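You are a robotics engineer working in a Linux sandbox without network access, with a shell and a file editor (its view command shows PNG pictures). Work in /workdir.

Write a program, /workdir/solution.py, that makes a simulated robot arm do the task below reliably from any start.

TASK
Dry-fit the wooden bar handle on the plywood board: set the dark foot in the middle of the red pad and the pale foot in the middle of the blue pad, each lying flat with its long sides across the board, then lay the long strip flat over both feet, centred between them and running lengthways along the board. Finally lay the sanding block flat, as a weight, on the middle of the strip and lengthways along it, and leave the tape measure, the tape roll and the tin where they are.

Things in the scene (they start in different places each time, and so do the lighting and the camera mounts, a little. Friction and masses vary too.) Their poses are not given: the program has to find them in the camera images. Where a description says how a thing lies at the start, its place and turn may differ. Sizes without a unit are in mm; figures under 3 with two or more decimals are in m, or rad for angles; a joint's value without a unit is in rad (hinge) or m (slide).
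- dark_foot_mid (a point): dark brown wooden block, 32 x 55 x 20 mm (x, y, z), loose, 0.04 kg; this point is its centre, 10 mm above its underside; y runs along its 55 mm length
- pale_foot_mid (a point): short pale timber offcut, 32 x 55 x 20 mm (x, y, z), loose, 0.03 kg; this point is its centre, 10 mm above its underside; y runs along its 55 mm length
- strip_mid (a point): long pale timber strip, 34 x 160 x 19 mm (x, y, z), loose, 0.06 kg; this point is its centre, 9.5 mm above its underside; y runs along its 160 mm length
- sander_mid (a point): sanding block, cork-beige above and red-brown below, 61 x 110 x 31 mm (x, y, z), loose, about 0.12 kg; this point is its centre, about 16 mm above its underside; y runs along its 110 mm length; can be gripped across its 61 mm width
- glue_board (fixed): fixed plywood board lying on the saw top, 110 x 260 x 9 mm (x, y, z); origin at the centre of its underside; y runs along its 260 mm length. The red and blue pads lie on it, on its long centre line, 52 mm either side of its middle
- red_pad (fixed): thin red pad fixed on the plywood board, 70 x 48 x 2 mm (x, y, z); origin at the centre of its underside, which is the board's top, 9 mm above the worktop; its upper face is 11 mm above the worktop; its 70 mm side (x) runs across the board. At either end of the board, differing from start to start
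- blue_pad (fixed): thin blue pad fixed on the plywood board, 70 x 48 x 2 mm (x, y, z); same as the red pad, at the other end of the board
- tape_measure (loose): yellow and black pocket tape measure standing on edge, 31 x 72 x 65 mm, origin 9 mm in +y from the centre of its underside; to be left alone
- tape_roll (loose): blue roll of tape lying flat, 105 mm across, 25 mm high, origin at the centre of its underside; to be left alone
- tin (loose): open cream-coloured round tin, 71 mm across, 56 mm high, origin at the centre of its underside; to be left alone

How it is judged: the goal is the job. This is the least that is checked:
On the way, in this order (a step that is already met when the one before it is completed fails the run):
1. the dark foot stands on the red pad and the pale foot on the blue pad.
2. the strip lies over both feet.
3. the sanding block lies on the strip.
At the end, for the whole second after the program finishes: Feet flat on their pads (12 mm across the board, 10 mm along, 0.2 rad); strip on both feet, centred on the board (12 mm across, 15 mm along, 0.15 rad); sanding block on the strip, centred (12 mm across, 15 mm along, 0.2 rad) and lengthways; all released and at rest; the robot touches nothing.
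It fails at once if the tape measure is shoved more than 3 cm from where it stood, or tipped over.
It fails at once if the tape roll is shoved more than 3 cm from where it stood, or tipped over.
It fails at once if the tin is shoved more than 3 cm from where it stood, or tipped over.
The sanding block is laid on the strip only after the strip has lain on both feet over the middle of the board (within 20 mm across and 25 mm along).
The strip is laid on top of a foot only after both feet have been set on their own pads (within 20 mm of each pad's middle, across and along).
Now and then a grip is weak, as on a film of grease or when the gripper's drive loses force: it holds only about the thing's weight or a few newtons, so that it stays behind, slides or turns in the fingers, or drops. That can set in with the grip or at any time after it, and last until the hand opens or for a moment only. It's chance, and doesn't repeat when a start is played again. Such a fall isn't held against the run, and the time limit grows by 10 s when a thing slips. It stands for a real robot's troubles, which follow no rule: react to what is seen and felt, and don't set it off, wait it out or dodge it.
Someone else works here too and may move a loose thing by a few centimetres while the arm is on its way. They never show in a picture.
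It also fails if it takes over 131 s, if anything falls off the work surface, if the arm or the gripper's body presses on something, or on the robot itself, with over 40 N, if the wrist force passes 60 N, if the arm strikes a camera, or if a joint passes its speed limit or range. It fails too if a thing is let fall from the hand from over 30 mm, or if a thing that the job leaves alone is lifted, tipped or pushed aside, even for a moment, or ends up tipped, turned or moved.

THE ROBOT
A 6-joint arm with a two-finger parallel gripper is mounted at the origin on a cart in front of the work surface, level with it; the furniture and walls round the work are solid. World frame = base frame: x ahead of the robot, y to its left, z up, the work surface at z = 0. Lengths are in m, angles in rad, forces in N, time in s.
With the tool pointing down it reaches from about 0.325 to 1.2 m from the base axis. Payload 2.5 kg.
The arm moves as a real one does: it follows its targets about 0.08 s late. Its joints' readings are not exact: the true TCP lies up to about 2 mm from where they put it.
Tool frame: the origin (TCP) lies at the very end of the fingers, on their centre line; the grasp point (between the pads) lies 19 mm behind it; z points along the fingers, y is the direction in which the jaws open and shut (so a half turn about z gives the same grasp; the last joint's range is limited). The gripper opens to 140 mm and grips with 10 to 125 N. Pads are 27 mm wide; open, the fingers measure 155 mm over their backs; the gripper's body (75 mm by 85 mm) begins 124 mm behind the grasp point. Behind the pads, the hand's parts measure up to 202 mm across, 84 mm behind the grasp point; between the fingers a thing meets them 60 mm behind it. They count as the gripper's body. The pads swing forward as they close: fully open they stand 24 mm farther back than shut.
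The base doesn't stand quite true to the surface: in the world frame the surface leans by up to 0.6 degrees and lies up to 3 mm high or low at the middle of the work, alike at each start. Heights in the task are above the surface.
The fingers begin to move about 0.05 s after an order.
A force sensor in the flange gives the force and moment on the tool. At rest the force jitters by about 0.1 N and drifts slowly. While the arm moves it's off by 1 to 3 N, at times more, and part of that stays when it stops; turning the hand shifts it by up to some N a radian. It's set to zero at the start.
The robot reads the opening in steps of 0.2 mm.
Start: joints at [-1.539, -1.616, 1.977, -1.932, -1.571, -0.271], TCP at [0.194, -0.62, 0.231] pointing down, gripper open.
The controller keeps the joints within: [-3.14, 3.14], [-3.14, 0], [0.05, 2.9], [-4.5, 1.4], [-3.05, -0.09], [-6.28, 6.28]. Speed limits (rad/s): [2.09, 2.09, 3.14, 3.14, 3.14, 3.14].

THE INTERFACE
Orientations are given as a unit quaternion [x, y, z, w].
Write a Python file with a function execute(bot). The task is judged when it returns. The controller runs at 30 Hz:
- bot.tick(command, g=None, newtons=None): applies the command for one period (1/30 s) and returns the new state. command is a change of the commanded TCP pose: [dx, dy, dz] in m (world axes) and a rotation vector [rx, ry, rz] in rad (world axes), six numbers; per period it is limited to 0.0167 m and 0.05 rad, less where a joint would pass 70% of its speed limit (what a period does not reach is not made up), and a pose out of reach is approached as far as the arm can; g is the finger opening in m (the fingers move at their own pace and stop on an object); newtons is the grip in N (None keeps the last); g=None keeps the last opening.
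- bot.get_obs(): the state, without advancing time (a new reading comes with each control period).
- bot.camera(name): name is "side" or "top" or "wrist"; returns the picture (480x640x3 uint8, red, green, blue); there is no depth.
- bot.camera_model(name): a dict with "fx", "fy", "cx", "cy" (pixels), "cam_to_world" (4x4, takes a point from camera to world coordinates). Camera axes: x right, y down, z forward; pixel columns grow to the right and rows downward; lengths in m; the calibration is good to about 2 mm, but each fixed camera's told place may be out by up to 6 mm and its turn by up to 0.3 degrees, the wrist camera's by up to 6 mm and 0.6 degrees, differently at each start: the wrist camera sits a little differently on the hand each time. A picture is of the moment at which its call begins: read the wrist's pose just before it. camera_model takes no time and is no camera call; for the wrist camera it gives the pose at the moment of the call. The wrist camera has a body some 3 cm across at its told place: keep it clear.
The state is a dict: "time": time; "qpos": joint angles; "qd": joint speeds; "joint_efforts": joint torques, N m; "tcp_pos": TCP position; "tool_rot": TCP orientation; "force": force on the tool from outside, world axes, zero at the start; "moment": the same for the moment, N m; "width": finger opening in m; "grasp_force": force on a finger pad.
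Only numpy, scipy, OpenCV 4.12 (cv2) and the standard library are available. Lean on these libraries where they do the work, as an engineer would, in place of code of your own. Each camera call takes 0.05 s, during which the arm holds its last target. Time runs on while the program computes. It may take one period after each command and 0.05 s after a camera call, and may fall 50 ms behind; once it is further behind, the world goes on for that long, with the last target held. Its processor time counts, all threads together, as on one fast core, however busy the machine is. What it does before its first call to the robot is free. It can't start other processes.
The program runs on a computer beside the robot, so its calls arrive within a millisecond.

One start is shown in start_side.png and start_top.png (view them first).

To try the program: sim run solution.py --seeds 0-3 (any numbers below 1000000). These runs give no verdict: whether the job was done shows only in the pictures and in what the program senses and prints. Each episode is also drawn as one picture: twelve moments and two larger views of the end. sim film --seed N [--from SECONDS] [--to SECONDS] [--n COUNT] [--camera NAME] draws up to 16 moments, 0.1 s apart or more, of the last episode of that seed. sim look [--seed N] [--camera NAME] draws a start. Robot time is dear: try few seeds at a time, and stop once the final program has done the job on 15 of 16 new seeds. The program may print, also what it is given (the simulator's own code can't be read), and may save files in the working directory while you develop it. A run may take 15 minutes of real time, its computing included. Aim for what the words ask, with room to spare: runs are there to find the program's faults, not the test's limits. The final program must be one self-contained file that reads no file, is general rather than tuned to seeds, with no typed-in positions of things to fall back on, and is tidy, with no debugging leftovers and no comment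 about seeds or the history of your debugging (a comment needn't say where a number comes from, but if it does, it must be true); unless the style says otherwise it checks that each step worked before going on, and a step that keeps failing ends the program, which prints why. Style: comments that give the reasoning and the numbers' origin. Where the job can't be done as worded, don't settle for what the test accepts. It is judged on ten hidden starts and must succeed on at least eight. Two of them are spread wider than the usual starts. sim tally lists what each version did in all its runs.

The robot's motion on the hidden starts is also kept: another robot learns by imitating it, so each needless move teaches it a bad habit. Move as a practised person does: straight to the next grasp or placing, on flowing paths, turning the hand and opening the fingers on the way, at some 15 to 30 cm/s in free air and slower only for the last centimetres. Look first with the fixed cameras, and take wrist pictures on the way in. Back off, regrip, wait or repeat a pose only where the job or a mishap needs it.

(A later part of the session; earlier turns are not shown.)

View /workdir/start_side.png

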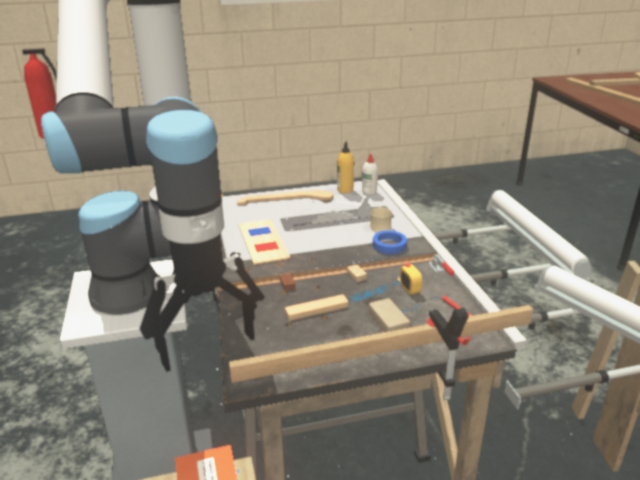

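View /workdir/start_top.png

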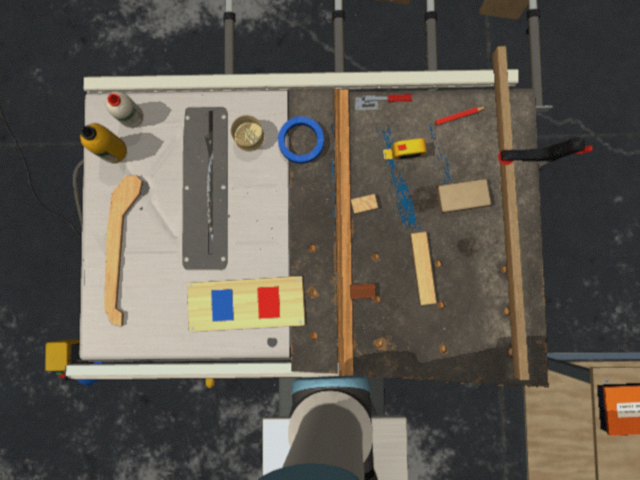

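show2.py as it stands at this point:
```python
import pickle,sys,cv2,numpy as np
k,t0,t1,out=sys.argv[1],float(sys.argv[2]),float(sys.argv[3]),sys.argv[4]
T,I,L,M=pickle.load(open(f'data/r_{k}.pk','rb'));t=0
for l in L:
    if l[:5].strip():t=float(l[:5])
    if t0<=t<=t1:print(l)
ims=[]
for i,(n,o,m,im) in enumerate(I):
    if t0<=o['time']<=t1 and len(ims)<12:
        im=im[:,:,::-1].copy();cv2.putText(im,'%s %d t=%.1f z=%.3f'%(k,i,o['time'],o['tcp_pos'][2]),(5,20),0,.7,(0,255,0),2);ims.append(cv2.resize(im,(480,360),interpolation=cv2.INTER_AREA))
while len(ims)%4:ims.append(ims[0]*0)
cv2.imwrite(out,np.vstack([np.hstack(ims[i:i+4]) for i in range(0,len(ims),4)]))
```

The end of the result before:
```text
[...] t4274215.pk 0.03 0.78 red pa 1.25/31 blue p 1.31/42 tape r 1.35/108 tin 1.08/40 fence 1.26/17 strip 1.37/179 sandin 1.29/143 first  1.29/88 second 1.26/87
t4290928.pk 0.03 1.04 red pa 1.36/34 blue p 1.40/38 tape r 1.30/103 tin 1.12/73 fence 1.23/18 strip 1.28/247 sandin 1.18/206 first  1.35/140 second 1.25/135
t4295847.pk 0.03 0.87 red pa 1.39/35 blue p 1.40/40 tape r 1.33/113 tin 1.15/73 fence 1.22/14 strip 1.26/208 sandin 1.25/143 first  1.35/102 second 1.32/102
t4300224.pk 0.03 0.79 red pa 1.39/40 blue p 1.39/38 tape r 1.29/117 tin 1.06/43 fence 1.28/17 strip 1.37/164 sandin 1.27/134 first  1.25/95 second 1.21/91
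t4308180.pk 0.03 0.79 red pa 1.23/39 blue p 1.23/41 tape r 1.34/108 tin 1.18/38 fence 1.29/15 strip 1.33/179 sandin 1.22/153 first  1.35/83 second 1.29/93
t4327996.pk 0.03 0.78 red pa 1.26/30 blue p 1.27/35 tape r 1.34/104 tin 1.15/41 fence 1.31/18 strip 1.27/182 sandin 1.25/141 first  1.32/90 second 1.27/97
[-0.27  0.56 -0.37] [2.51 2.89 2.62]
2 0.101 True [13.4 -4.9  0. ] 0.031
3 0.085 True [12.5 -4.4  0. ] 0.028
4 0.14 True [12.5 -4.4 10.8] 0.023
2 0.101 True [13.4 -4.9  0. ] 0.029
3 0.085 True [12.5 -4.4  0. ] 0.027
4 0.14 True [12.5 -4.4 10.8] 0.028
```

```bash
cd /workdir && sim run solution.py --seeds 2000 2>&1 | tail -20; sim run solution.py --seeds 3000-3003 2>&1 | tail -50
```

```text
seed 2000: ran (27.18 s, 0.4 s of it while the program computed)
  peaks (forces smoothed over 0.04 s; joint_speed as a share of its limit): {'wrist_N': 19.13, 'joint_speed': 0.41}; upsets: ['dark_foot was moved 18 mm at 2.2 s']
  printed:
    Done: all four parts were seen in place.
seed 2000 drawn, picture: /workdir/pics/film_97_2000.png
1 run
seed 3000: ran (27.5 s, 0.45 s of it while the program computed)
  peaks (forces smoothed over 0.04 s; joint_speed as a share of its limit): {'wrist_N': 18.61, 'joint_speed': 0.44}; upsets: ['dark_foot was moved 17 mm at 2.0 s']
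  printed:
    Done: all four parts were seen in place.
seed 3001: ran (27.2 s, 0.48 s of it while the program computed)
  peaks (forces smoothed over 0.04 s; joint_speed as a share of its limit): {'wrist_N': 15.24, 'joint_speed': 0.41}
  printed:
    Done: all four parts were seen in place.
seed 3002: ran (26.77 s, 0.47 s of it while the program computed)
  peaks (forces smoothed over 0.04 s; joint_speed as a share of its limit): {'wrist_N': 20.23, 'joint_speed': 0.56}
  printed:
    sanding block: slipped out of the fingers
    Done: all four parts were seen in place.
seed 3003: ran (25.34 s, 0.46 s of it while the program computed)
  peaks (forces smoothed over 0.04 s; joint_speed as a share of its limit): {'wrist_N': 20.34, 'joint_speed': 0.41}
  printed:
    Done: all four parts were seen in place.
seed 3000 drawn, picture: /workdir/pics/film_101_3000.png
seed 3001 drawn, picture: /workdir/pics/film_101_3001.png
seed 3002 drawn, picture: /workdir/pics/film_101_3002.png
seed 3003 drawn, picture: /workdir/pics/film_101_3003.png
4 run
```

View /workdir/pics/film_97_2000.png

View /workdir/pics/film_101_3002.png

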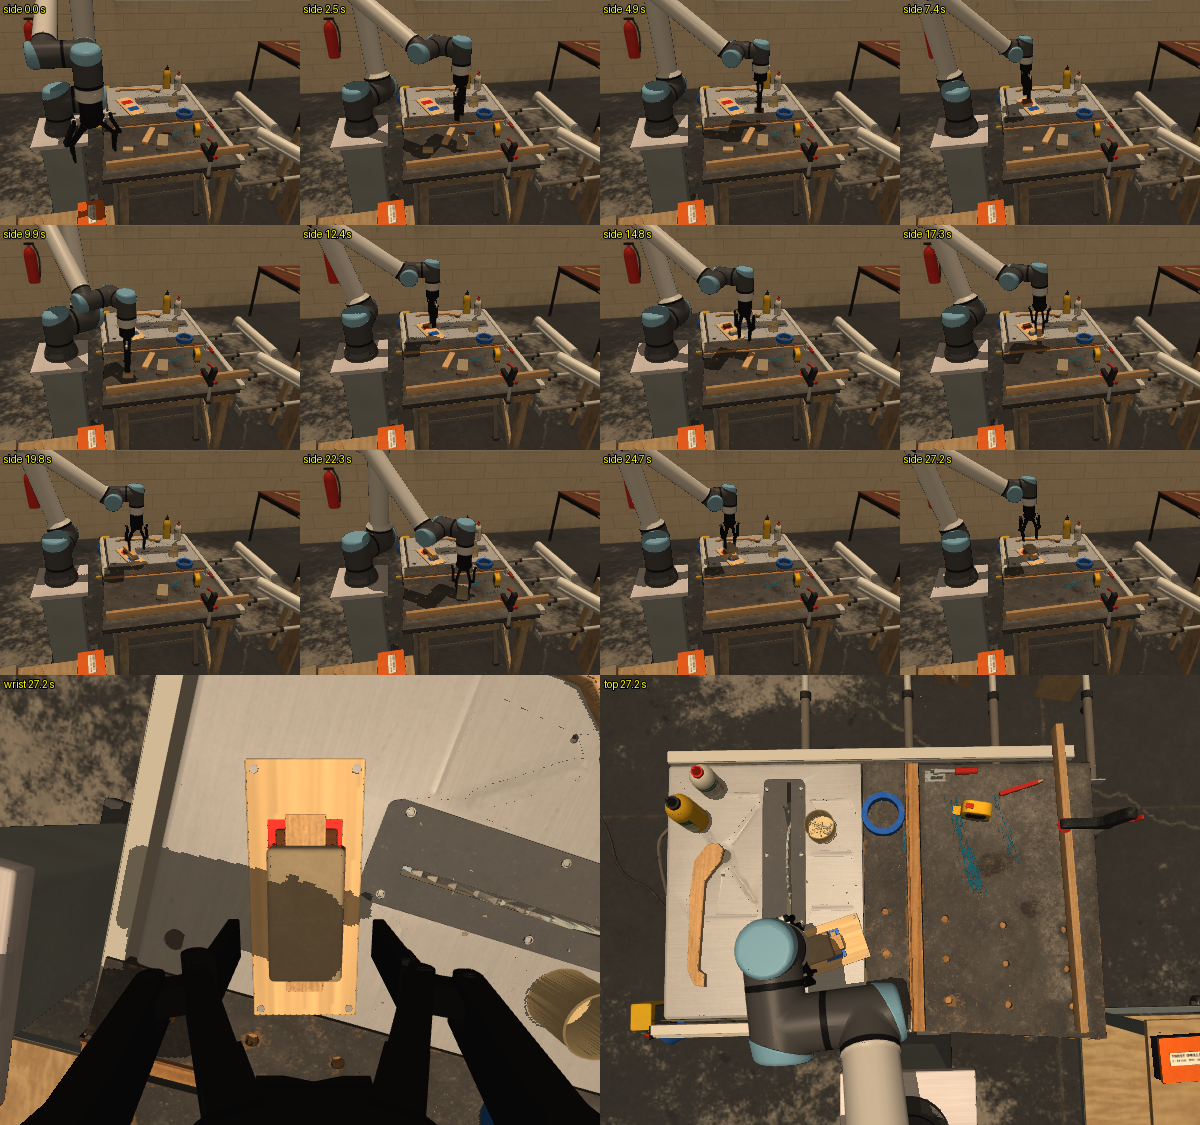

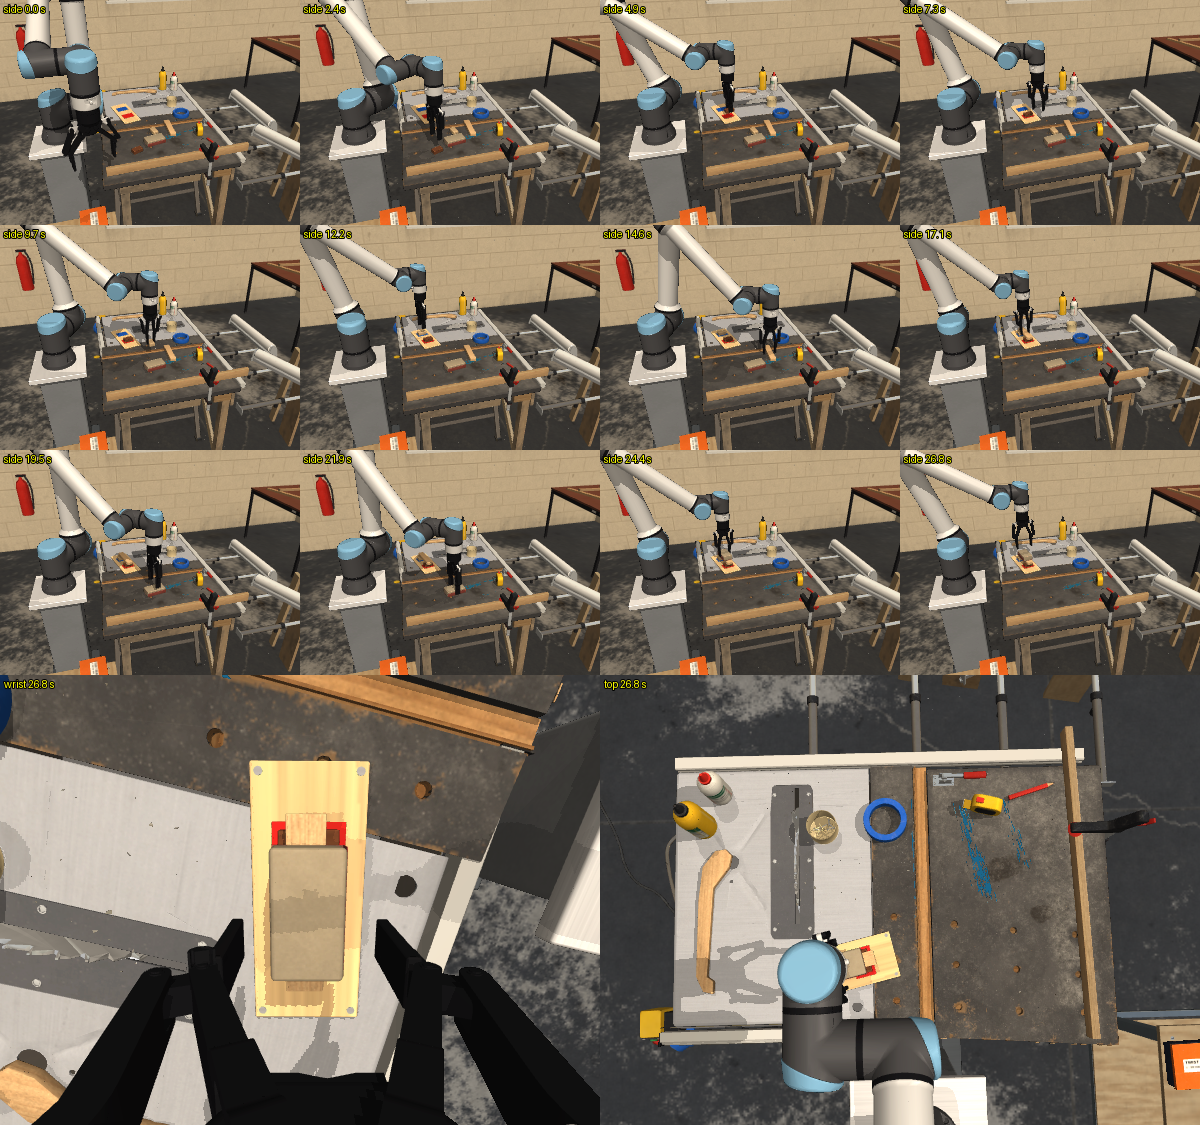

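```bash
cd /workdir && sim run solution.py --seeds 3004-3009 2>&1 | tail -70
```

```text
seed 3004: ran (25.13 s, 0.45 s of it while the program computed)
  peaks (forces smoothed over 0.04 s; joint_speed as a share of its limit): {'wrist_N': 19.22, 'joint_speed': 0.41}
  printed:
    Done: all four parts were seen in place.
seed 3005: ran (25.01 s, 0.42 s of it while the program computed)
  peaks (forces smoothed over 0.04 s; joint_speed as a share of its limit): {'wrist_N': 17.07, 'joint_speed': 0.37}; upsets: ['dark_foot was moved 35 mm at 2.5 s']
  printed:
    Done: all four parts were seen in place.
seed 3006: ran (28.6 s, 0.45 s of it while the program computed)
  peaks (forces smoothed over 0.04 s; joint_speed as a share of its limit): {'wrist_N': 18.51, 'joint_speed': 0.46}; upsets: ['dark_foot was moved 27 mm at 2.5 s']
  printed:
    Done: all four parts were seen in place.
seed 3007: ran (28.47 s, 0.52 s of it while the program computed)
  peaks (forces smoothed over 0.04 s; joint_speed as a share of its limit): {'wrist_N': 21.65, 'joint_speed': 0.42}; upsets: ['dark_foot was moved 22 mm at 2.6 s']
  printed:
    Done: all four parts were seen in place.
seed 3008: ran (25.63 s, 0.42 s of it while the program computed)
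  peaks (forces smoothed over 0.04 s; joint_speed as a share of its limit): {'wrist_N': 20.84, 'joint_speed': 0.46}; upsets: ['dark_foot was moved 26 mm at 2.4 s']
  printed:
    Done: all four parts were seen in place.
seed 3009: ran (27.01 s, 0.46 s of it while the program computed)
  peaks (forces smoothed over 0.04 s; joint_speed as a share of its limit): {'wrist_N': 20.89, 'joint_speed': 0.32}; upsets: ['dark_foot was moved 21 mm at 2.5 s']
  printed:
    Done: all four parts were seen in place.
seed 3004 drawn, picture: /workdir/pics/film_107_3004.png
seed 3005 drawn, picture: /workdir/pics/film_107_3005.png
seed 3006 drawn, picture: /workdir/pics/film_107_3006.png
seed 3007 drawn, picture: /workdir/pics/film_107_3007.png
seed 3008 drawn, picture: /workdir/pics/film_107_3008.png
seed 3009 drawn, picture: /workdir/pics/film_107_3009.png
6 run
```

```bash
cd /workdir && sim run solution.py --seeds 3010-3015 2>&1 | tail -70
python3 - <<'E'
import cv2,glob,numpy as np
for name,seeds in (('a.png',range(3000,3008)),('b.png',range(3008,3016))):
    ims=[]
    for s in seeds:
        im=cv2.imread(sorted(glob.glob(f'pics/film_*_{s}.png'))[-1])
        w=im[735:1045,220:400];t=im[735:1045,740:1080]
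        c=np.hstack([w,t]).copy();cv2.putText(c,str(s),(3,18),0,.6,(0,255,0),2);ims.append(c)
    cv2.imwrite(name,np.vstack([np.hstack(ims[i:i+2]) for i in range(0,8,2)]))
E
```

```text
seed 3010: ran (23.07 s, 0.58 s of it while the program computed)
  peaks (forces smoothed over 0.04 s; joint_speed as a share of its limit): {'wrist_N': 18.23, 'joint_speed': 0.35}; upsets: ['dark_foot was moved 18 mm at 2.2 s']
  printed:
    Done: all four parts were seen in place.
seed 3011: ran (26.42 s, 0.39 s of it while the program computed)
  peaks (forces smoothed over 0.04 s; joint_speed as a share of its limit): {'wrist_N': 20.68, 'joint_speed': 0.52}; upsets: ['dark_foot was moved 27 mm at 1.5 s']
  printed:
    dark foot: slipped out of the fingers
    Done: all four parts were seen in place.
seed 3012: ran (25.69 s, 0.34 s of it while the program computed)
  peaks (forces smoothed over 0.04 s; joint_speed as a share of its limit): {'wrist_N': 17.93, 'joint_speed': 0.57}
  printed:
    Done: all four parts were seen in place.
seed 3013: ran (24.75 s, 0.53 s of it while the program computed)
  peaks (forces smoothed over 0.04 s; joint_speed as a share of its limit): {'wrist_N': 17.19, 'joint_speed': 0.51}
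  printed:
    Done: all four parts were seen in place.
seed 3014: ran (27.3 s, 0.45 s of it while the program computed)
  peaks (forces smoothed over 0.04 s; joint_speed as a share of its limit): {'wrist_N': 22.24, 'joint_speed': 0.49}; upsets: ['dark_foot was moved 22 mm at 2.3 s']
  printed:
    Done: all four parts were seen in place.
seed 3015: ran (25.09 s, 0.44 s of it while the program computed)
  peaks (forces smoothed over 0.04 s; joint_speed as a share of its limit): {'wrist_N': 42.78, 'joint_speed': 0.41}; upsets: ['dark_foot was moved 17 mm at 1.9 s']
  printed:
    Done: all four parts were seen in place.
seed 3010 drawn, picture: /workdir/pics/film_113_3010.png
seed 3011 drawn, picture: /workdir/pics/film_113_3011.png
seed 3012 drawn, picture: /workdir/pics/film_113_3012.png
seed 3013 drawn, picture: /workdir/pics/film_113_3013.png
seed 3014 drawn, picture: /workdir/pics/film_113_3014.png
seed 3015 drawn, picture: /workdir/pics/film_113_3015.png
6 run
```

View /workdir/a.png

View /workdir/b.png

View /workdir/pics/film_113_3015.png

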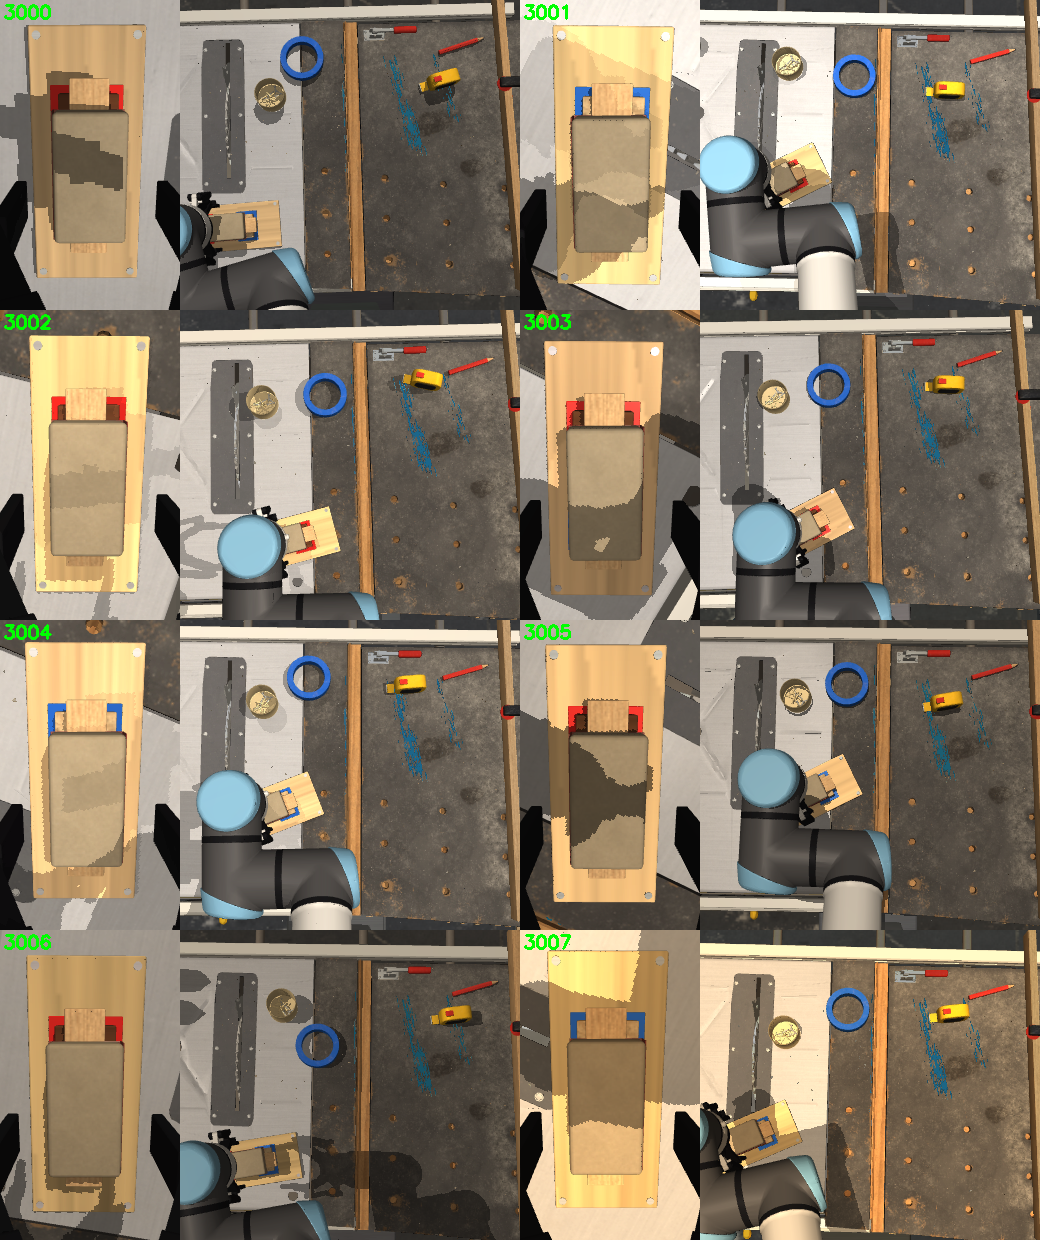

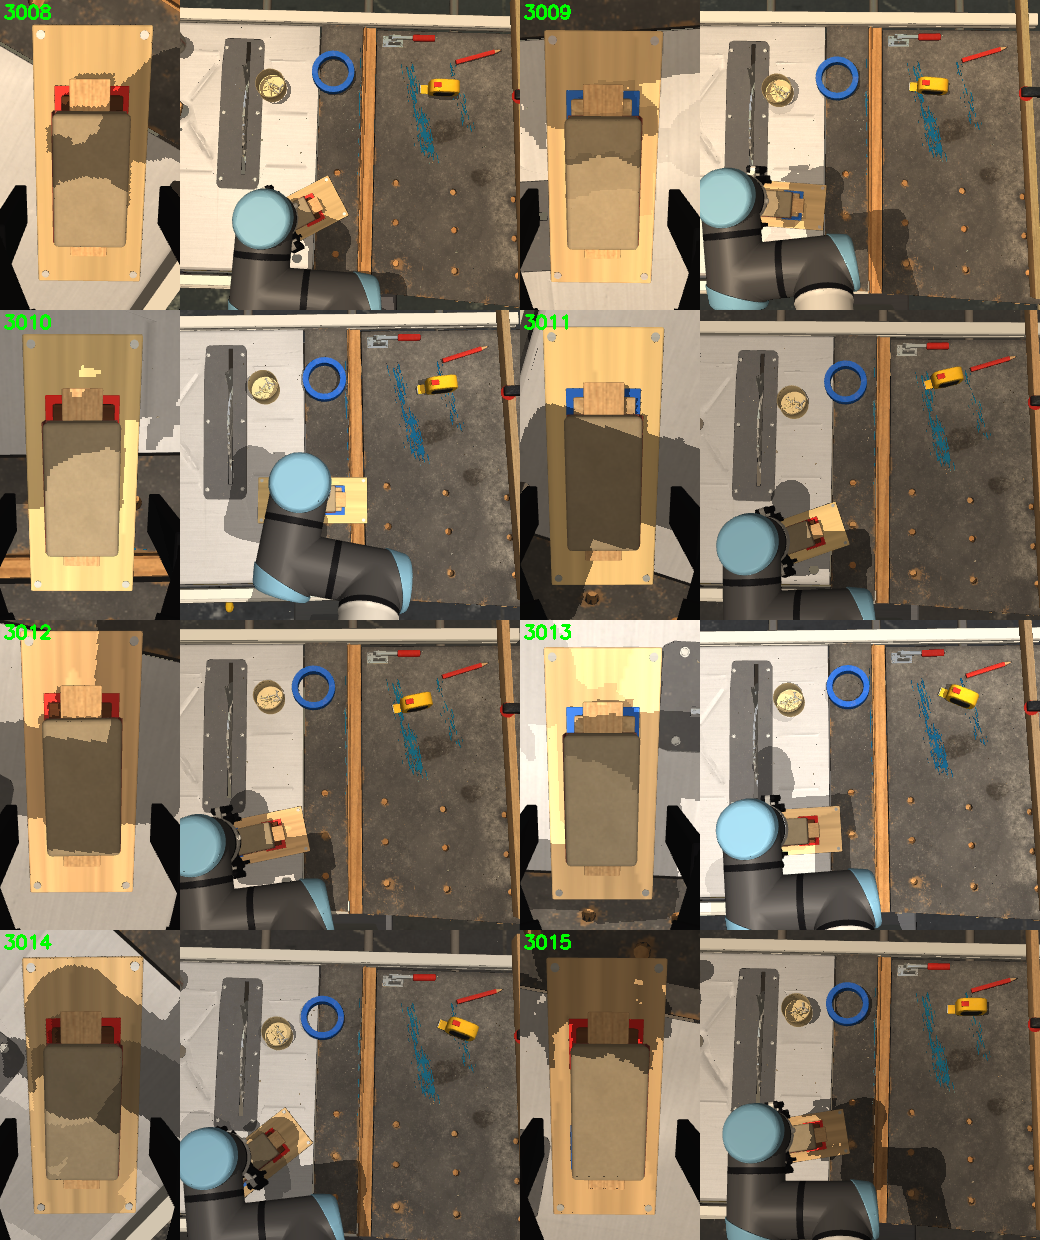

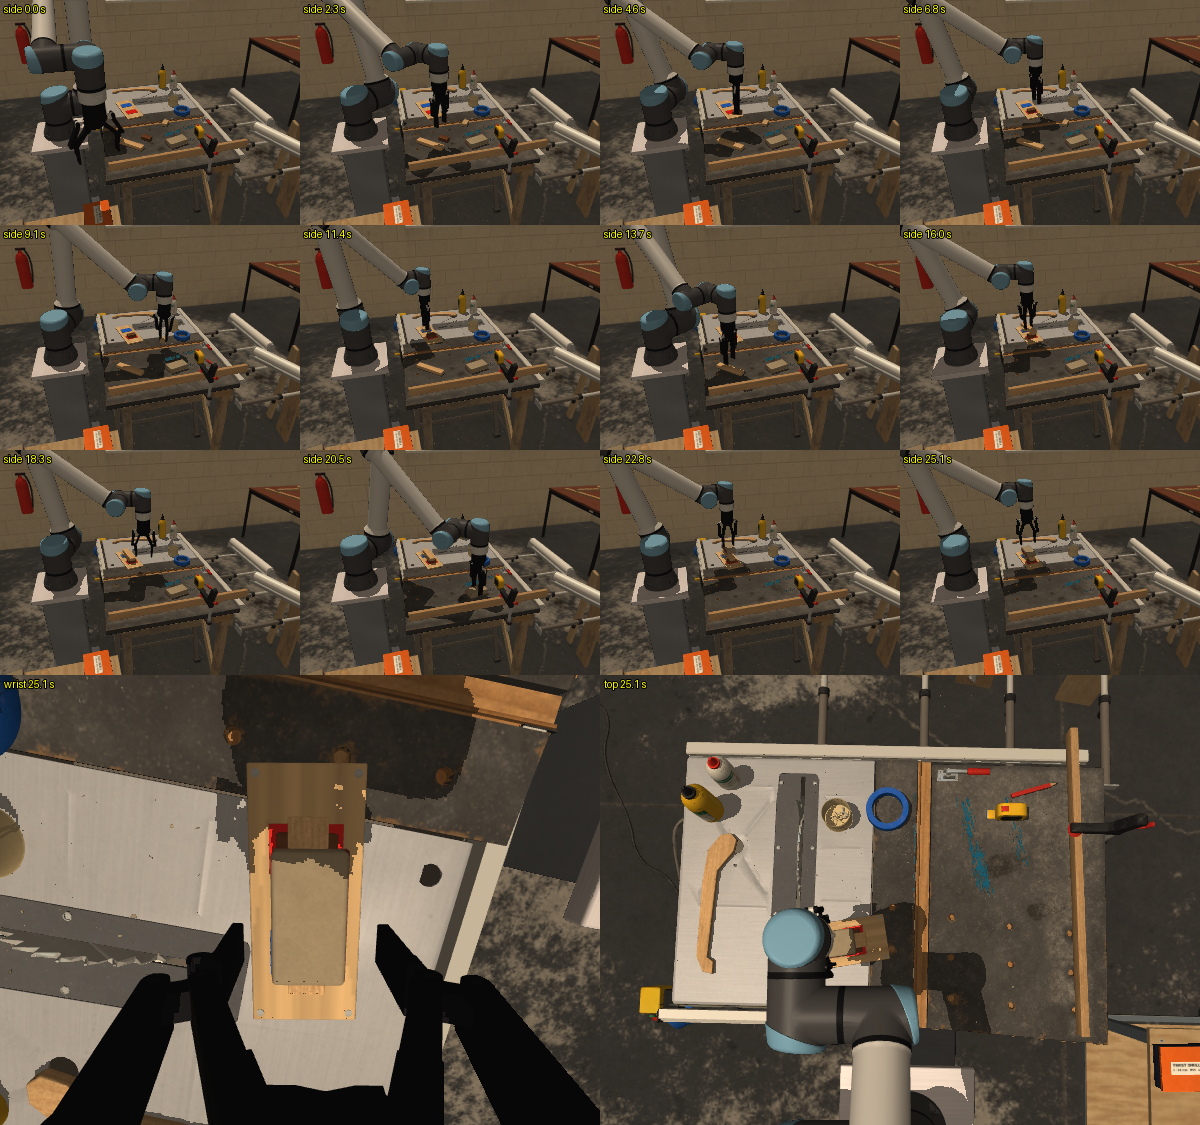

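```bash
cd /workdir && sim film --seed 3015 --from 19.5 --to 24.5 --n 16 --camera wrist; cat plot.py
```

```text
picture: /workdir/pics/part_1_3015.png
import pickle,sys,cv2,numpy as np
T,I,L,M=pickle.load(open(f'data/r_{sys.argv[1]}.pk','rb'))
W=1700;im=np.full((1000,W,3),255,'u1');t=T[:,0];X=(t/t[-1]*(W-20)+10)
v=np.gradient(T[:,1:4],t,axis=0)
def pl(y,y0,sc,c):cv2.polylines(im,[np.int32(np.c_[X,y0-y*sc])],False,c,1,cv2.LINE_AA);cv2.line(im,(0,y0),(W,y0),(180,)*3)
pl(T[:,3],250,1000,(0,0,0));pl(T[:,7],250,1000,(0,160,0));pl(np.linalg.norm(v,axis=1),480,600,(255,0,0));pl(np.hypot(v[:,0],v[:,1]),480,600,(0,0,255));pl(T[:,6],640,4,(0,0,0));pl(T[:,8],640,4,(0,160,0))
for n,o,m,_ in I: x=int(o['time']/t[-1]*(W-20)+10);cv2.line(im,(x,0),(x,640),(0,200,255))
for s in range(int(t[-1])+1):cv2.putText(im,str(s),(int(s/t[-1]*(W-20)+5),660),0,.4,(0,0,0))
cv2.polylines(im,[np.int32(np.c_[700-T[:,2]*1400,990-T[:,3]*1400])],False,(0,0,0),1,cv2.LINE_AA)
cv2.imwrite('a.png',im)
```

View /workdir/pics/part_1_3015.png

```bash
cd /workdir && sim film --seed 3015 --from 2.5 --to 17.5 --n 16 --camera wrist; (cat solution.py rec_body.py; echo _V=1) > dev.py; sim run dev.py --seeds 3015
```

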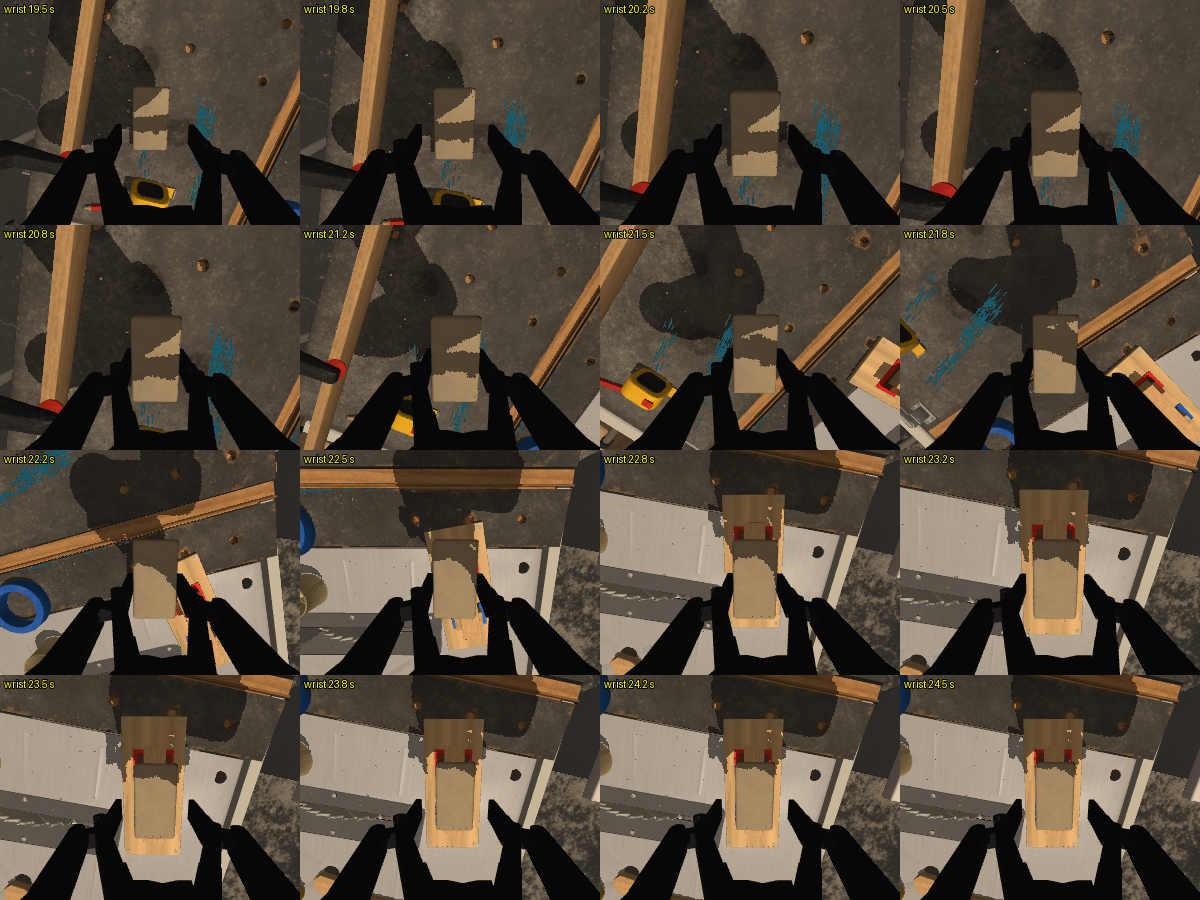

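```text
picture: /workdir/pics/part_2_3015.png
seed 3015: ran (25.41 s, 0.36 s of it while the program computed)
  peaks (forces smoothed over 0.04 s; joint_speed as a share of its limit): {'wrist_N': 22.62, 'joint_speed': 0.41}; upsets: ['dark_foot was moved 17 mm at 1.8 s']
  printed:
    Done
    final da[  0.1  -0.4 -16.7] pa[-0.6  1.6 -3.3] st[-0.   0.1 10.8] sa[ 1.8  0.1 -7.9]
    key 3636 weak? []
      2.5 dark foot     r 3 s0.49 [ -3.    0.4 -40.8]
      2.5 dark foot     r56 s1.40 [-12.9  -8.9  21.7]
      2.8 dark foot     r 3 s1.38 [ 0.4 -0.4  0. ]
      5.2 board         r16 s0.98 [  1.9  -7.3 -16.7]
      6.3 board         r16 s1.17 [ 0.9  0.4 13.3]
      6.3 dark foot     r 3 s1.31 [1.3 0.  0. ]
      7.5 pale foot     r 3 s1.26 [  0.   -0.4 -13.3]
      7.8 pale foot     r 3 s1.27 [0. 0. 0.]
     11.3 board         r16 s0.98 [ 0.  -0.4  3.3]
     11.3 pale foot     r 3 s1.13 [1.3 0.4 0. ]
     13.2 strip         r 3 s1.29 [1.7 2.6 0. ]
     13.5 strip         r 3 s1.25 [0.4 0.  0. ]
     17.2 strip         r 3 s0.54 [ 0.4 -0.9  8.3]
     17.2 strip         r56 s0.57 [-41.4  33.3  32.5]
     17.2 strip         r56 s0.57 [-41.4  33.3  32.5]
     17.2 strip         r20 s0.57 [  2.9 -15.5  10.8]
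     19.2 sanding block r 3 s1.15 [  1.7  -1.7 -15.8]
     19.5 sanding block r 3 s1.17 [ 0.  -0.4  7.9]
     23.8 sanding block r 3 s1.15 [ 0.4 -1.7 -7.9]
seed 3015 drawn, picture: /workdir/pics/film_114_3015.png
1 run
```

```bash
cd /workdir && python3 - <<'E'
import pickle,glob
for f in sorted(glob.glob('data/r_*')):
    T,I,L,M=pickle.load(open(f,'rb'))
    s=[l for l in L if 'strip' in l and l[:5].strip() and ' r 8' not in l]
    print(f,[ (l[:5].strip(),l[20:29]) for l in s[2:7]])
E
python3 show2.py 3636 17 17.5 a.png; python3 - <<'E'
import pickle,cv2
T,I,L,M=pickle.load(open('/workdir/data/r_3636.pk','rb'))
im=[i for i in I if 17<i[1]['time']<17.5][0][3]
cv2.imwrite('/workdir/a.png',cv2.resize(im[60:460,180:460,::-1],None,fx=2.2,fy=2.2))
E
```

View /workdir/a.png

```text
data/r_3470.pk [('18.3', 'r 3 s0.86'), ('18.3', 'r56 s0.86')]
data/r_3636.pk [('17.2', 'r 3 s0.54'), ('17.2', 'r56 s0.57'), ('17.2', 'r56 s0.57'), ('17.2', 'r20 s0.57')]
data/r_3973.pk [('26.0', 'r 3 s1.35'), ('26.3', 'r 3 s1.38'), ('30.1', 'r 3 s0.97'), ('30.1', 'r56 s0.95'), ('34.8', 'r 3 s0.88')]
data/r_4125.pk [('18.9', 'r 3 s0.92'), ('18.9', 'r56 s0.92')]
data/r_4323.pk [('16.1', 'r 3 s0.79'), ('16.1', 'r56 s0.79')]
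data/r_4495.pk [('15.2', 'r 3 s1.34'), ('18.8', 'r 3 s0.84'), ('18.8', 'r56 s0.84')]
data/r_4686.pk [('14.4', 'r 3 s1.35'), ('17.8', 'r 3 s0.97'), ('17.8', 'r56 s0.97')]
data/r_4712.pk [('16.5', 'r 3 s1.38'), ('20.2', 'r 3 s0.56'), ('20.2', 'r56 s0.63')]
data/r_4785.pk [('34.1', 'r 3 s1.21'), ('34.3', 'r 3 s1.22'), ('36.9', 'r 3 s0.60'), ('36.9', 'r56 s0.64'), ('36.9', 'r20 s0.64')]
data/r_4898.pk []
data/r_5221.pk [('27.6', 'r 3 s1.10'), ('27.9', 'r 3 s1.10'), ('31.3', 'r 3 s0.86'), ('31.3', 'r56 s0.75'), ('37.5', 'r 3 s0.61')]
data/r_5234.pk [('25.8', 'r 3 s1.03'), ('25.8', 'r56 s0.96'), ('26.0', 'r 3 s1.03'), ('26.0', 'r56 s0.95'), ('29.4', 'r 3 s0.78')]
data/r_5512.pk [('37.0', 'r 3 s1.28'), ('37.4', 'r 3 s1.23'), ('41.2', 'r 3 s0.99'), ('41.2', 'r56 s0.90'), ('47.9', 'r 3 s0.97')]
data/r_5551.pk [('14.6', 'r 3 s1.30'), ('18.6', 'r 3 s0.94'), ('18.6', 'r56 s0.94')]
data/r_5578.pk [('17.4', 'r 3 s1.06')]
data/r_5657.pk [('18.7', 'r 3 s0.66'), ('18.7', 'r56 s0.58')]
data/r_5815.pk [('22.2', 'r 3 s0.89'), ('22.2', 'r56 s0.87'), ('22.4', 'r 3 s0.93'), ('22.4', 'r56 s0.87'), ('26.0', 'r 3 s1.00')]
data/r_6384.pk [('14.6', 'r 3 s1.32'), ('17.7', 'r 3 s0.81'), ('17.7', 'r56 s0.81')]
data/r_6483.pk [('19.6', 'r 3 s1.03'), ('19.6', 'r56 s1.03')]
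data/r_6582.pk [('19.1', 'r 3 s0.99'), ('19.1', 'r56 s0.99')]
data/r_6694.pk [('23.2', 'r 3 s1.12'), ('23.6', 'r 3 s1.27'), ('23.8', 'r 3 s1.15'), ('27.9', 'r 3 s0.99'), ('27.9', 'r56 s0.99')]
 17.2 strip         r 3 s0.54 [ 0.4 -0.9  8.3]
 17.2 strip         r56 s0.57 [-41.4  33.3  32.5]
 17.2 strip         r56 s0.57 [-41.4  33.3  32.5]
 17.2 strip         r20 s0.57 [  2.9 -15.5  10.8]
```

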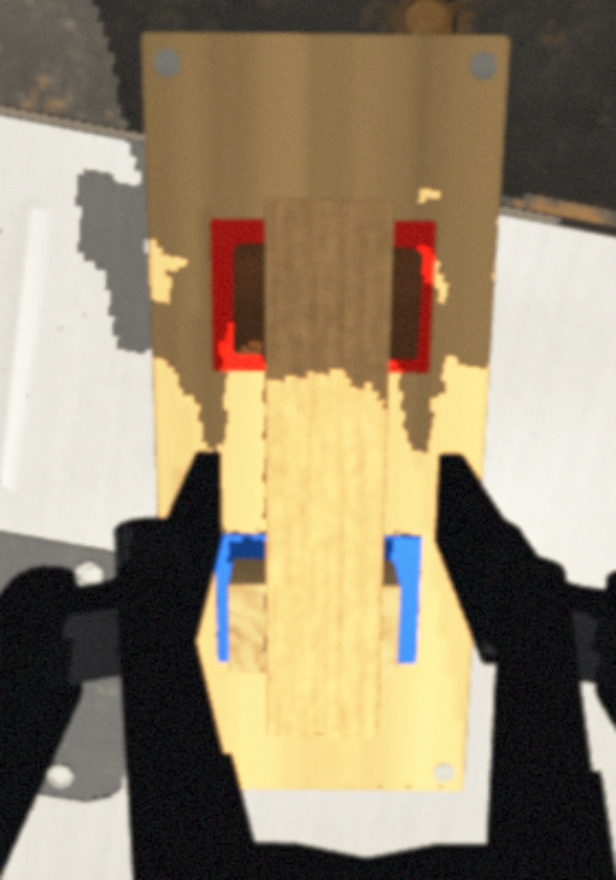

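```bash
cd /workdir && cat > t8.py <<'E'
import pickle,glob,numpy as np,solution as S,cv2
from dataclasses import replace
class B:
    def __init__(s,I):s.I=I;s.k=0
    def get_obs(s):return s.I[s.k][1]
    def camera_model(s,n):return s.I[s.k][2]
    def camera(s,n):s.k+=1;return s.I[s.k-1][3]
ims=[];R=[]
for f in sorted(glob.glob('data/r_*')):
    T,I,L,M=pickle.load(open(f,'rb'))
    b=B(I);j=S.Job(b);j.map_table()
    for i in range(2,len(I)):
        n,o,m,im=I[i]
        if n!='wrist' or j.board.distance(np.array(o['tcp_pos'][:2]))>-0.03: continue
        b.k=i;v=j.wrist_view()
        if not j.board.seen_close or o['tcp_pos'][2]<.06: j.spot_board(v)
        if not(o['width']>.04 and o['width']<.07 and o['tcp_pos'][2]<.075): continue
        st=j.seat(j.parts[2]);sides=S.Bar('s',S.STRIP,st.colour,pose=st.pose,base=st.base)
        sc,p=v.around(sides,.02,S.GRAIN).track(sides,.02,.2)
        d=None if p is None else np.round(np.r_[S.axes(st.pose[2])@(p-st.pose)[:2],p[2]-st.pose[2]]*1e3,1)
        mid=np.linalg.norm(o['tcp_pos'][:2]-st.pose[:2])<.035
        print(f[7:11],i,'STRIP' if mid else 'none ','z%.3f'%o['tcp_pos'][2],'%.2f'%sc,d)
        R.append((f[7:11],i,mid,v,st))
pickle.dump(R,open('data/strips.pk','wb'))
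E
OMP_NUM_THREADS=1 python3 t8.py | sort -k3,3 -k5,5n
```

```text
5815 7 STRIP z0.070 0.00 None
3636 11 STRIP z0.046 0.52 [  0.6  11.2 -62.1]
3973 12 STRIP z0.070 0.54 [  3.4 -20.    0. ]
4712 13 STRIP z0.046 0.59 [-4.2 -3.9 78.3]
5657 12 STRIP z0.045 0.63 [-12.5   1.4  -5.4]
5551 12 STRIP z0.044 0.64 [15.8  2.2 16.3]
4495 12 STRIP z0.046 0.69 [11.2  1.2  0. ]
3470 12 STRIP z0.046 0.71 [10.8  0.9 -6.7]
4785 22 STRIP z0.047 0.71 [13.2  0.9  5.4]
3973 19 STRIP z0.045 0.76 [-7.4 -1.4 10.8]
4785 35 STRIP z0.046 0.77 [-7.3 -1.8  6.7]
4125 12 STRIP z0.045 0.82 [-7.4  1.5 10.8]
5815 17 STRIP z0.045 0.82 [-6.3  0.1  0. ]
5815 30 STRIP z0.046 0.82 [12.7  0.3  0. ]
6384 12 STRIP z0.046 0.82 [-21.5  -2.6  10.8]
6694 20 STRIP z0.046 0.82 [-11.5  -1.9   0. ]
5221 22 STRIP z0.046 0.85 [13.1 -0.1  6.7]
4323 12 STRIP z0.045 0.87 [13.5 -1.7  5.4]
4686 12 STRIP z0.046 0.87 [-2.3 -0.4  0. ]
5234 21 STRIP z0.046 0.87 [-10.1  -0.6   5.4]
6483 12 STRIP z0.046 0.87 [11.7 -1.2  6.7]
6582 12 STRIP z0.046 0.88 [-4.7  0.5 33.7]
5512 26 STRIP z0.046 0.89 [10.  -1.9  0. ]
5578 12 STRIP z0.045 0.91 [-8.7 -1.9  5.4]
3470 5 none  z0.026 0.00 None
3636 5 none  z0.026 0.00 None
4125 5 none  z0.026 0.00 None
4495 5 none  z0.026 0.00 None
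4785 7 none  z0.030 0.00 None
5221 12 none  z0.070 0.00 None
5221 13 none  z0.026 0.00 None
5221 7 none  z0.026 0.00 None
5234 9 none  z0.026 0.00 None
5512 14 none  z0.026 0.00 None
5551 5 none  z0.030 0.00 None
5657 5 none  z0.025 0.00 None
6384 5 none  z0.026 0.00 None
6483 5 none  z0.026 0.00 None
6582 5 none  z0.025 0.00 None
6694 8 none  z0.026 0.00 None
4686 5 none  z0.026 0.31 [-11.5   0.6 -21.7]
6384 9 none  z0.026 0.31 [  3.7 -15.4  -5.4]
4712 10 none  z0.030 0.34 [-1.2 18.4 77.1]
4785 16 none  z0.031 0.34 [  4.1 -14.5   0. ]
5234 15 none  z0.028 0.34 [  1.7 -16.6 -10.8]
5578 9 none  z0.026 0.34 [   5.3    6.5 -194.6]
5578 5 none  z0.031 0.36 [-13.8 -11.  105.4]
4785 32 none  z0.026 0.37 [   3.     6.3 -178.3]
5512 20 none  z0.027 0.37 [ -8.4  21.  -10.8]
4785 31 none  z0.069 0.40 [ 5.7 18.9 21.7]
5815 8 none  z0.026 0.40 [-13.1  -1.1  10.8]
6582 9 none  z0.026 0.40 [-1.  22.2  6.7]
4125 9 none  z0.025 0.41 [ -1.9 -18.6 -66.3]
4323 5 none  z0.025 0.41 [-13.    0.4 -22.9]
4323 9 none  z0.026 0.41 [ 2.9 21.5 -5.4]
5657 9 none  z0.026 0.41 [  4.3 -22.5 -44.6]
3636 8 none  z0.026 0.42 [ 3.4 18.8 55.4]
4686 9 none  z0.026 0.42 [ 2.7 21.7  0. ]
5551 9 none  z0.026 0.42 [  3.3  15.  -10.8]
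6694 7 none  z0.070 0.42 [-20.5 -20.8  -5.4]
3973 13 none  z0.026 0.43 [-11.7  20.8  -6.7]
3470 9 none  z0.026 0.44 [ -7.7 -17.9  66.3]
4712 5 none  z0.026 0.44 [-13.6   1.2  -6.7]
6483 9 none  z0.026 0.44 [ 2.1 21.7  6.7]
4495 9 none  z0.026 0.48 [  1.8 -20.8   0. ]
5512 19 none  z0.069 0.49 [ 17.2 -20.3  16.3]
5815 27 none  z0.026 0.51 [ 13.  -18.5 -60.8]
6694 14 none  z0.026 0.51 [ 1.7 21.4 10.8]
5815 11 none  z0.026 0.53 [ 13.3 -18.1 -55.4]
5815 26 none  z0.070 0.60 [12.9 15.7  5.4]
```

```bash
cd /workdir && cat > t9.py <<'E'
import pickle,numpy as np,solution as S
from dataclasses import replace
R=pickle.load(open('data/strips.pk','rb'));rng=np.random.default_rng(0)
class J(S.Job):
    def __init__(s,st):
        s.board=S.Board('board',(*S.BOARD[:2],S.PAD_TOP),None,pose=st.pose.copy());s.parts=[];s.bystanders=[]
    def note(s,t,p):t.pose=p
bad=n=0
for k,i,mid,v,st in R:
    if not mid or (k,i) in (('5815',7),('3973',12)):continue
    out=''
    for r in range(20):
        j=J(st);p=replace(st,pose=st.pose+rng.normal(0,[.0007,.0007,.005]));ok=j.spot(v,p)
        out+='.' if ok and j.is_placed(p) else 'W' if ok else 'L'
    bad+=20-out.count('.');n+=20;print(k,i,out)
print(bad/n)
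E
OMP_NUM_THREADS=1 python3 t9.py
```

View /workdir/pics/film_107_3006.png

View /workdir/pics/film_107_3007.png

```text
3470 12 ....................
3636 11 .L....LL..LL.....L..
3973 19 ....................
4125 12 ....................
4323 12 ....................
4495 12 ....................
4686 12 ....................
4712 13 ..........W....W....
4785 22 ....................
4785 35 ....................
5221 22 ....................
5234 21 ....................
5512 26 ....................
5551 12 ....................
5578 12 ....................
5657 12 ....................
5815 17 ....................
5815 30 ....................
6384 12 ....................
6483 12 ....................
6582 12 ....................
6694 20 ....................
0.01818181818181818
```

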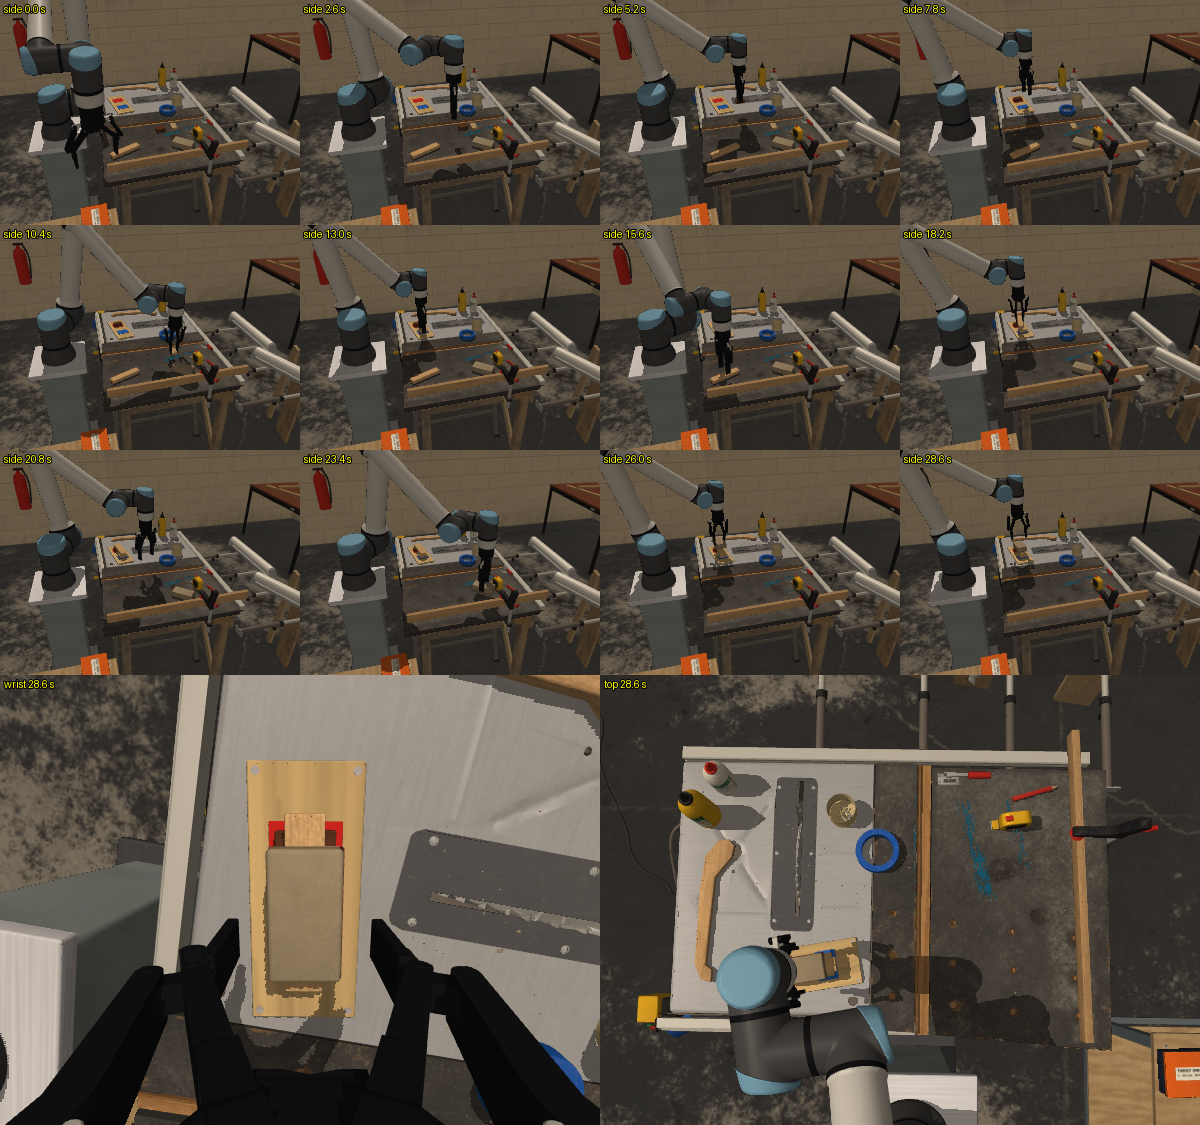

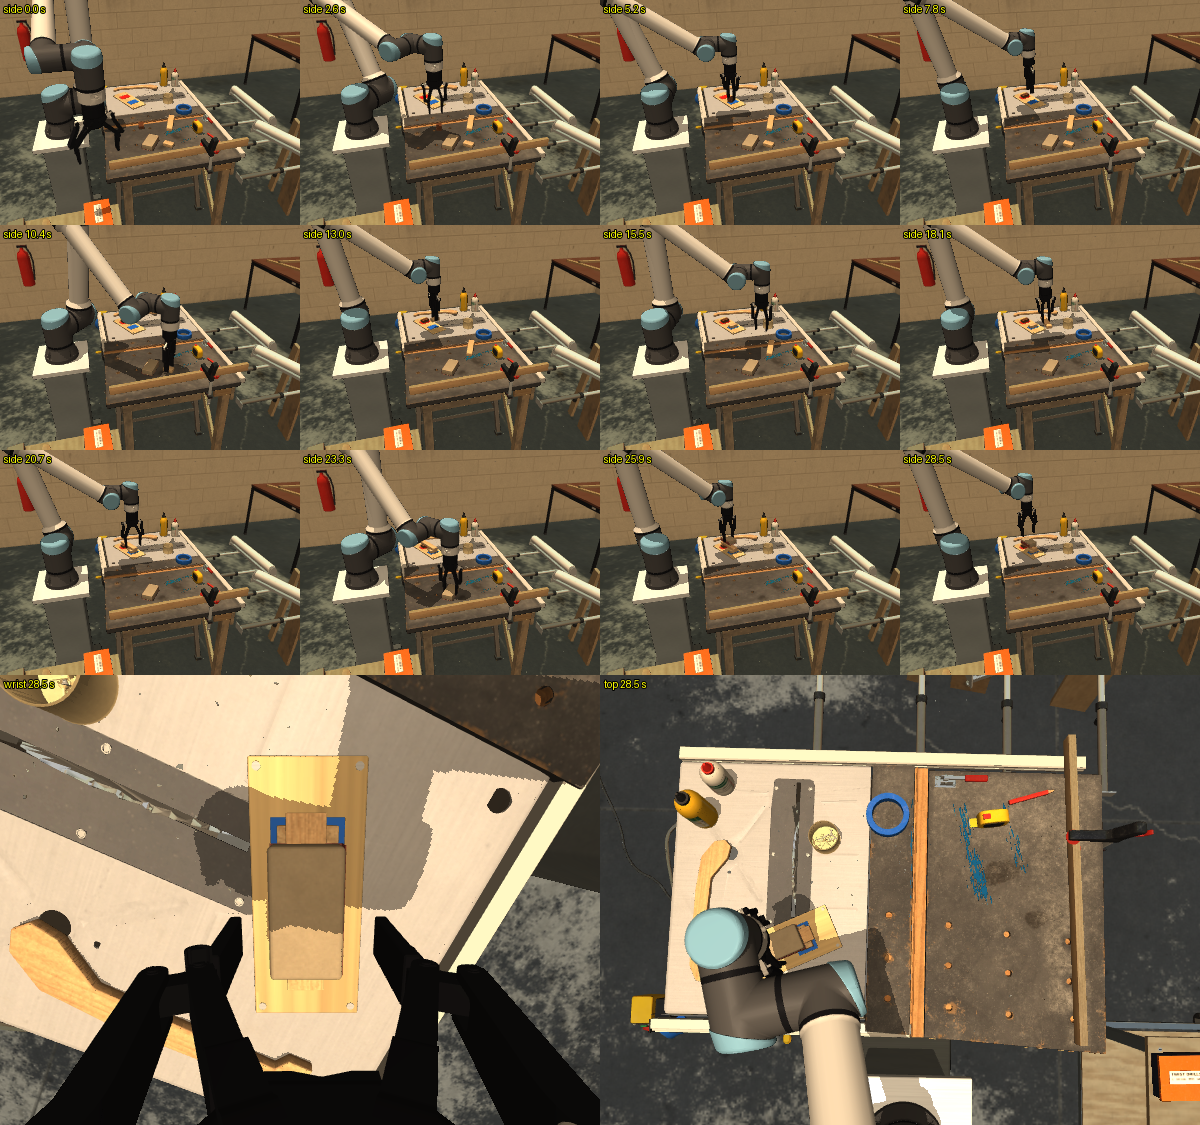

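```bash
cd /workdir && awk 'length>100' solution.py; grep -niE "seed|debug|todo|open\(['\"]|pickle|imwrite" solution.py; python3 -m pyflakes solution.py 2>&1 | head; wc -l solution.py; sim tally | tail -32 | cut -c1-220
```

```text
1139 solution.py
versions 1-4: 34 runs
version 5, dev.py: 8 runs, on seeds 10-17; peak wrist force 23 N, highest fall 0 mm, largest shift of a thing to be left alone 0 mm
version 6, dev.py: 4 runs, on seeds 18-21; peak wrist force 40 N, highest fall 64 mm, largest shift of a thing to be left alone 0 mm
version 7, dev.py: 3 runs, on seeds 18-20; peak wrist force 24 N, highest fall 55 mm, largest shift of a thing to be left alone 0 mm
version 8, dev.py: 3 runs, on seeds 22-24; peak wrist force 54 N, highest fall 74 mm, largest shift of a thing to be left alone 0 mm
version 9, cap.py: 32 runs, on seeds 1000-1031; peak wrist force 0 N, highest fall 0 mm, largest shift of a thing to be left alone 0 mm
version 10, dev.py: 1 runs, on seeds 18; peak wrist force 14 N, highest fall 63 mm, largest shift of a thing to be left alone 0 mm
version 11, dev.py: 1 runs, on seeds 22; peak wrist force 20 N, highest fall 56 mm, largest shift of a thing to be left alone 0 mm
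version 12, dev.py: 1 runs, on seeds 18; peak wrist force 18 N, highest fall 64 mm, largest shift of a thing to be left alone 0 mm
version 13, solution.py: 8 runs, on seeds 2000-2007; peak wrist force 22 N, highest fall 0 mm, largest shift of a thing to be left alone 0 mm
version 14, dev.py: 1 runs, on seeds 2000; peak wrist force 4 N, highest fall 0 mm, largest shift of a thing to be left alone 0 mm
version 15, solution.py as it stands: 17 runs, on seeds 2000,3000-3015; peak wrist force 43 N, highest fall 0 mm, largest shift of a thing to be left alone 0 mm
version 16, dev.py: 1 runs, on seeds 3015; peak wrist force 23 N, highest fall 0 mm, largest shift of a thing to be left alone 0 mm
```

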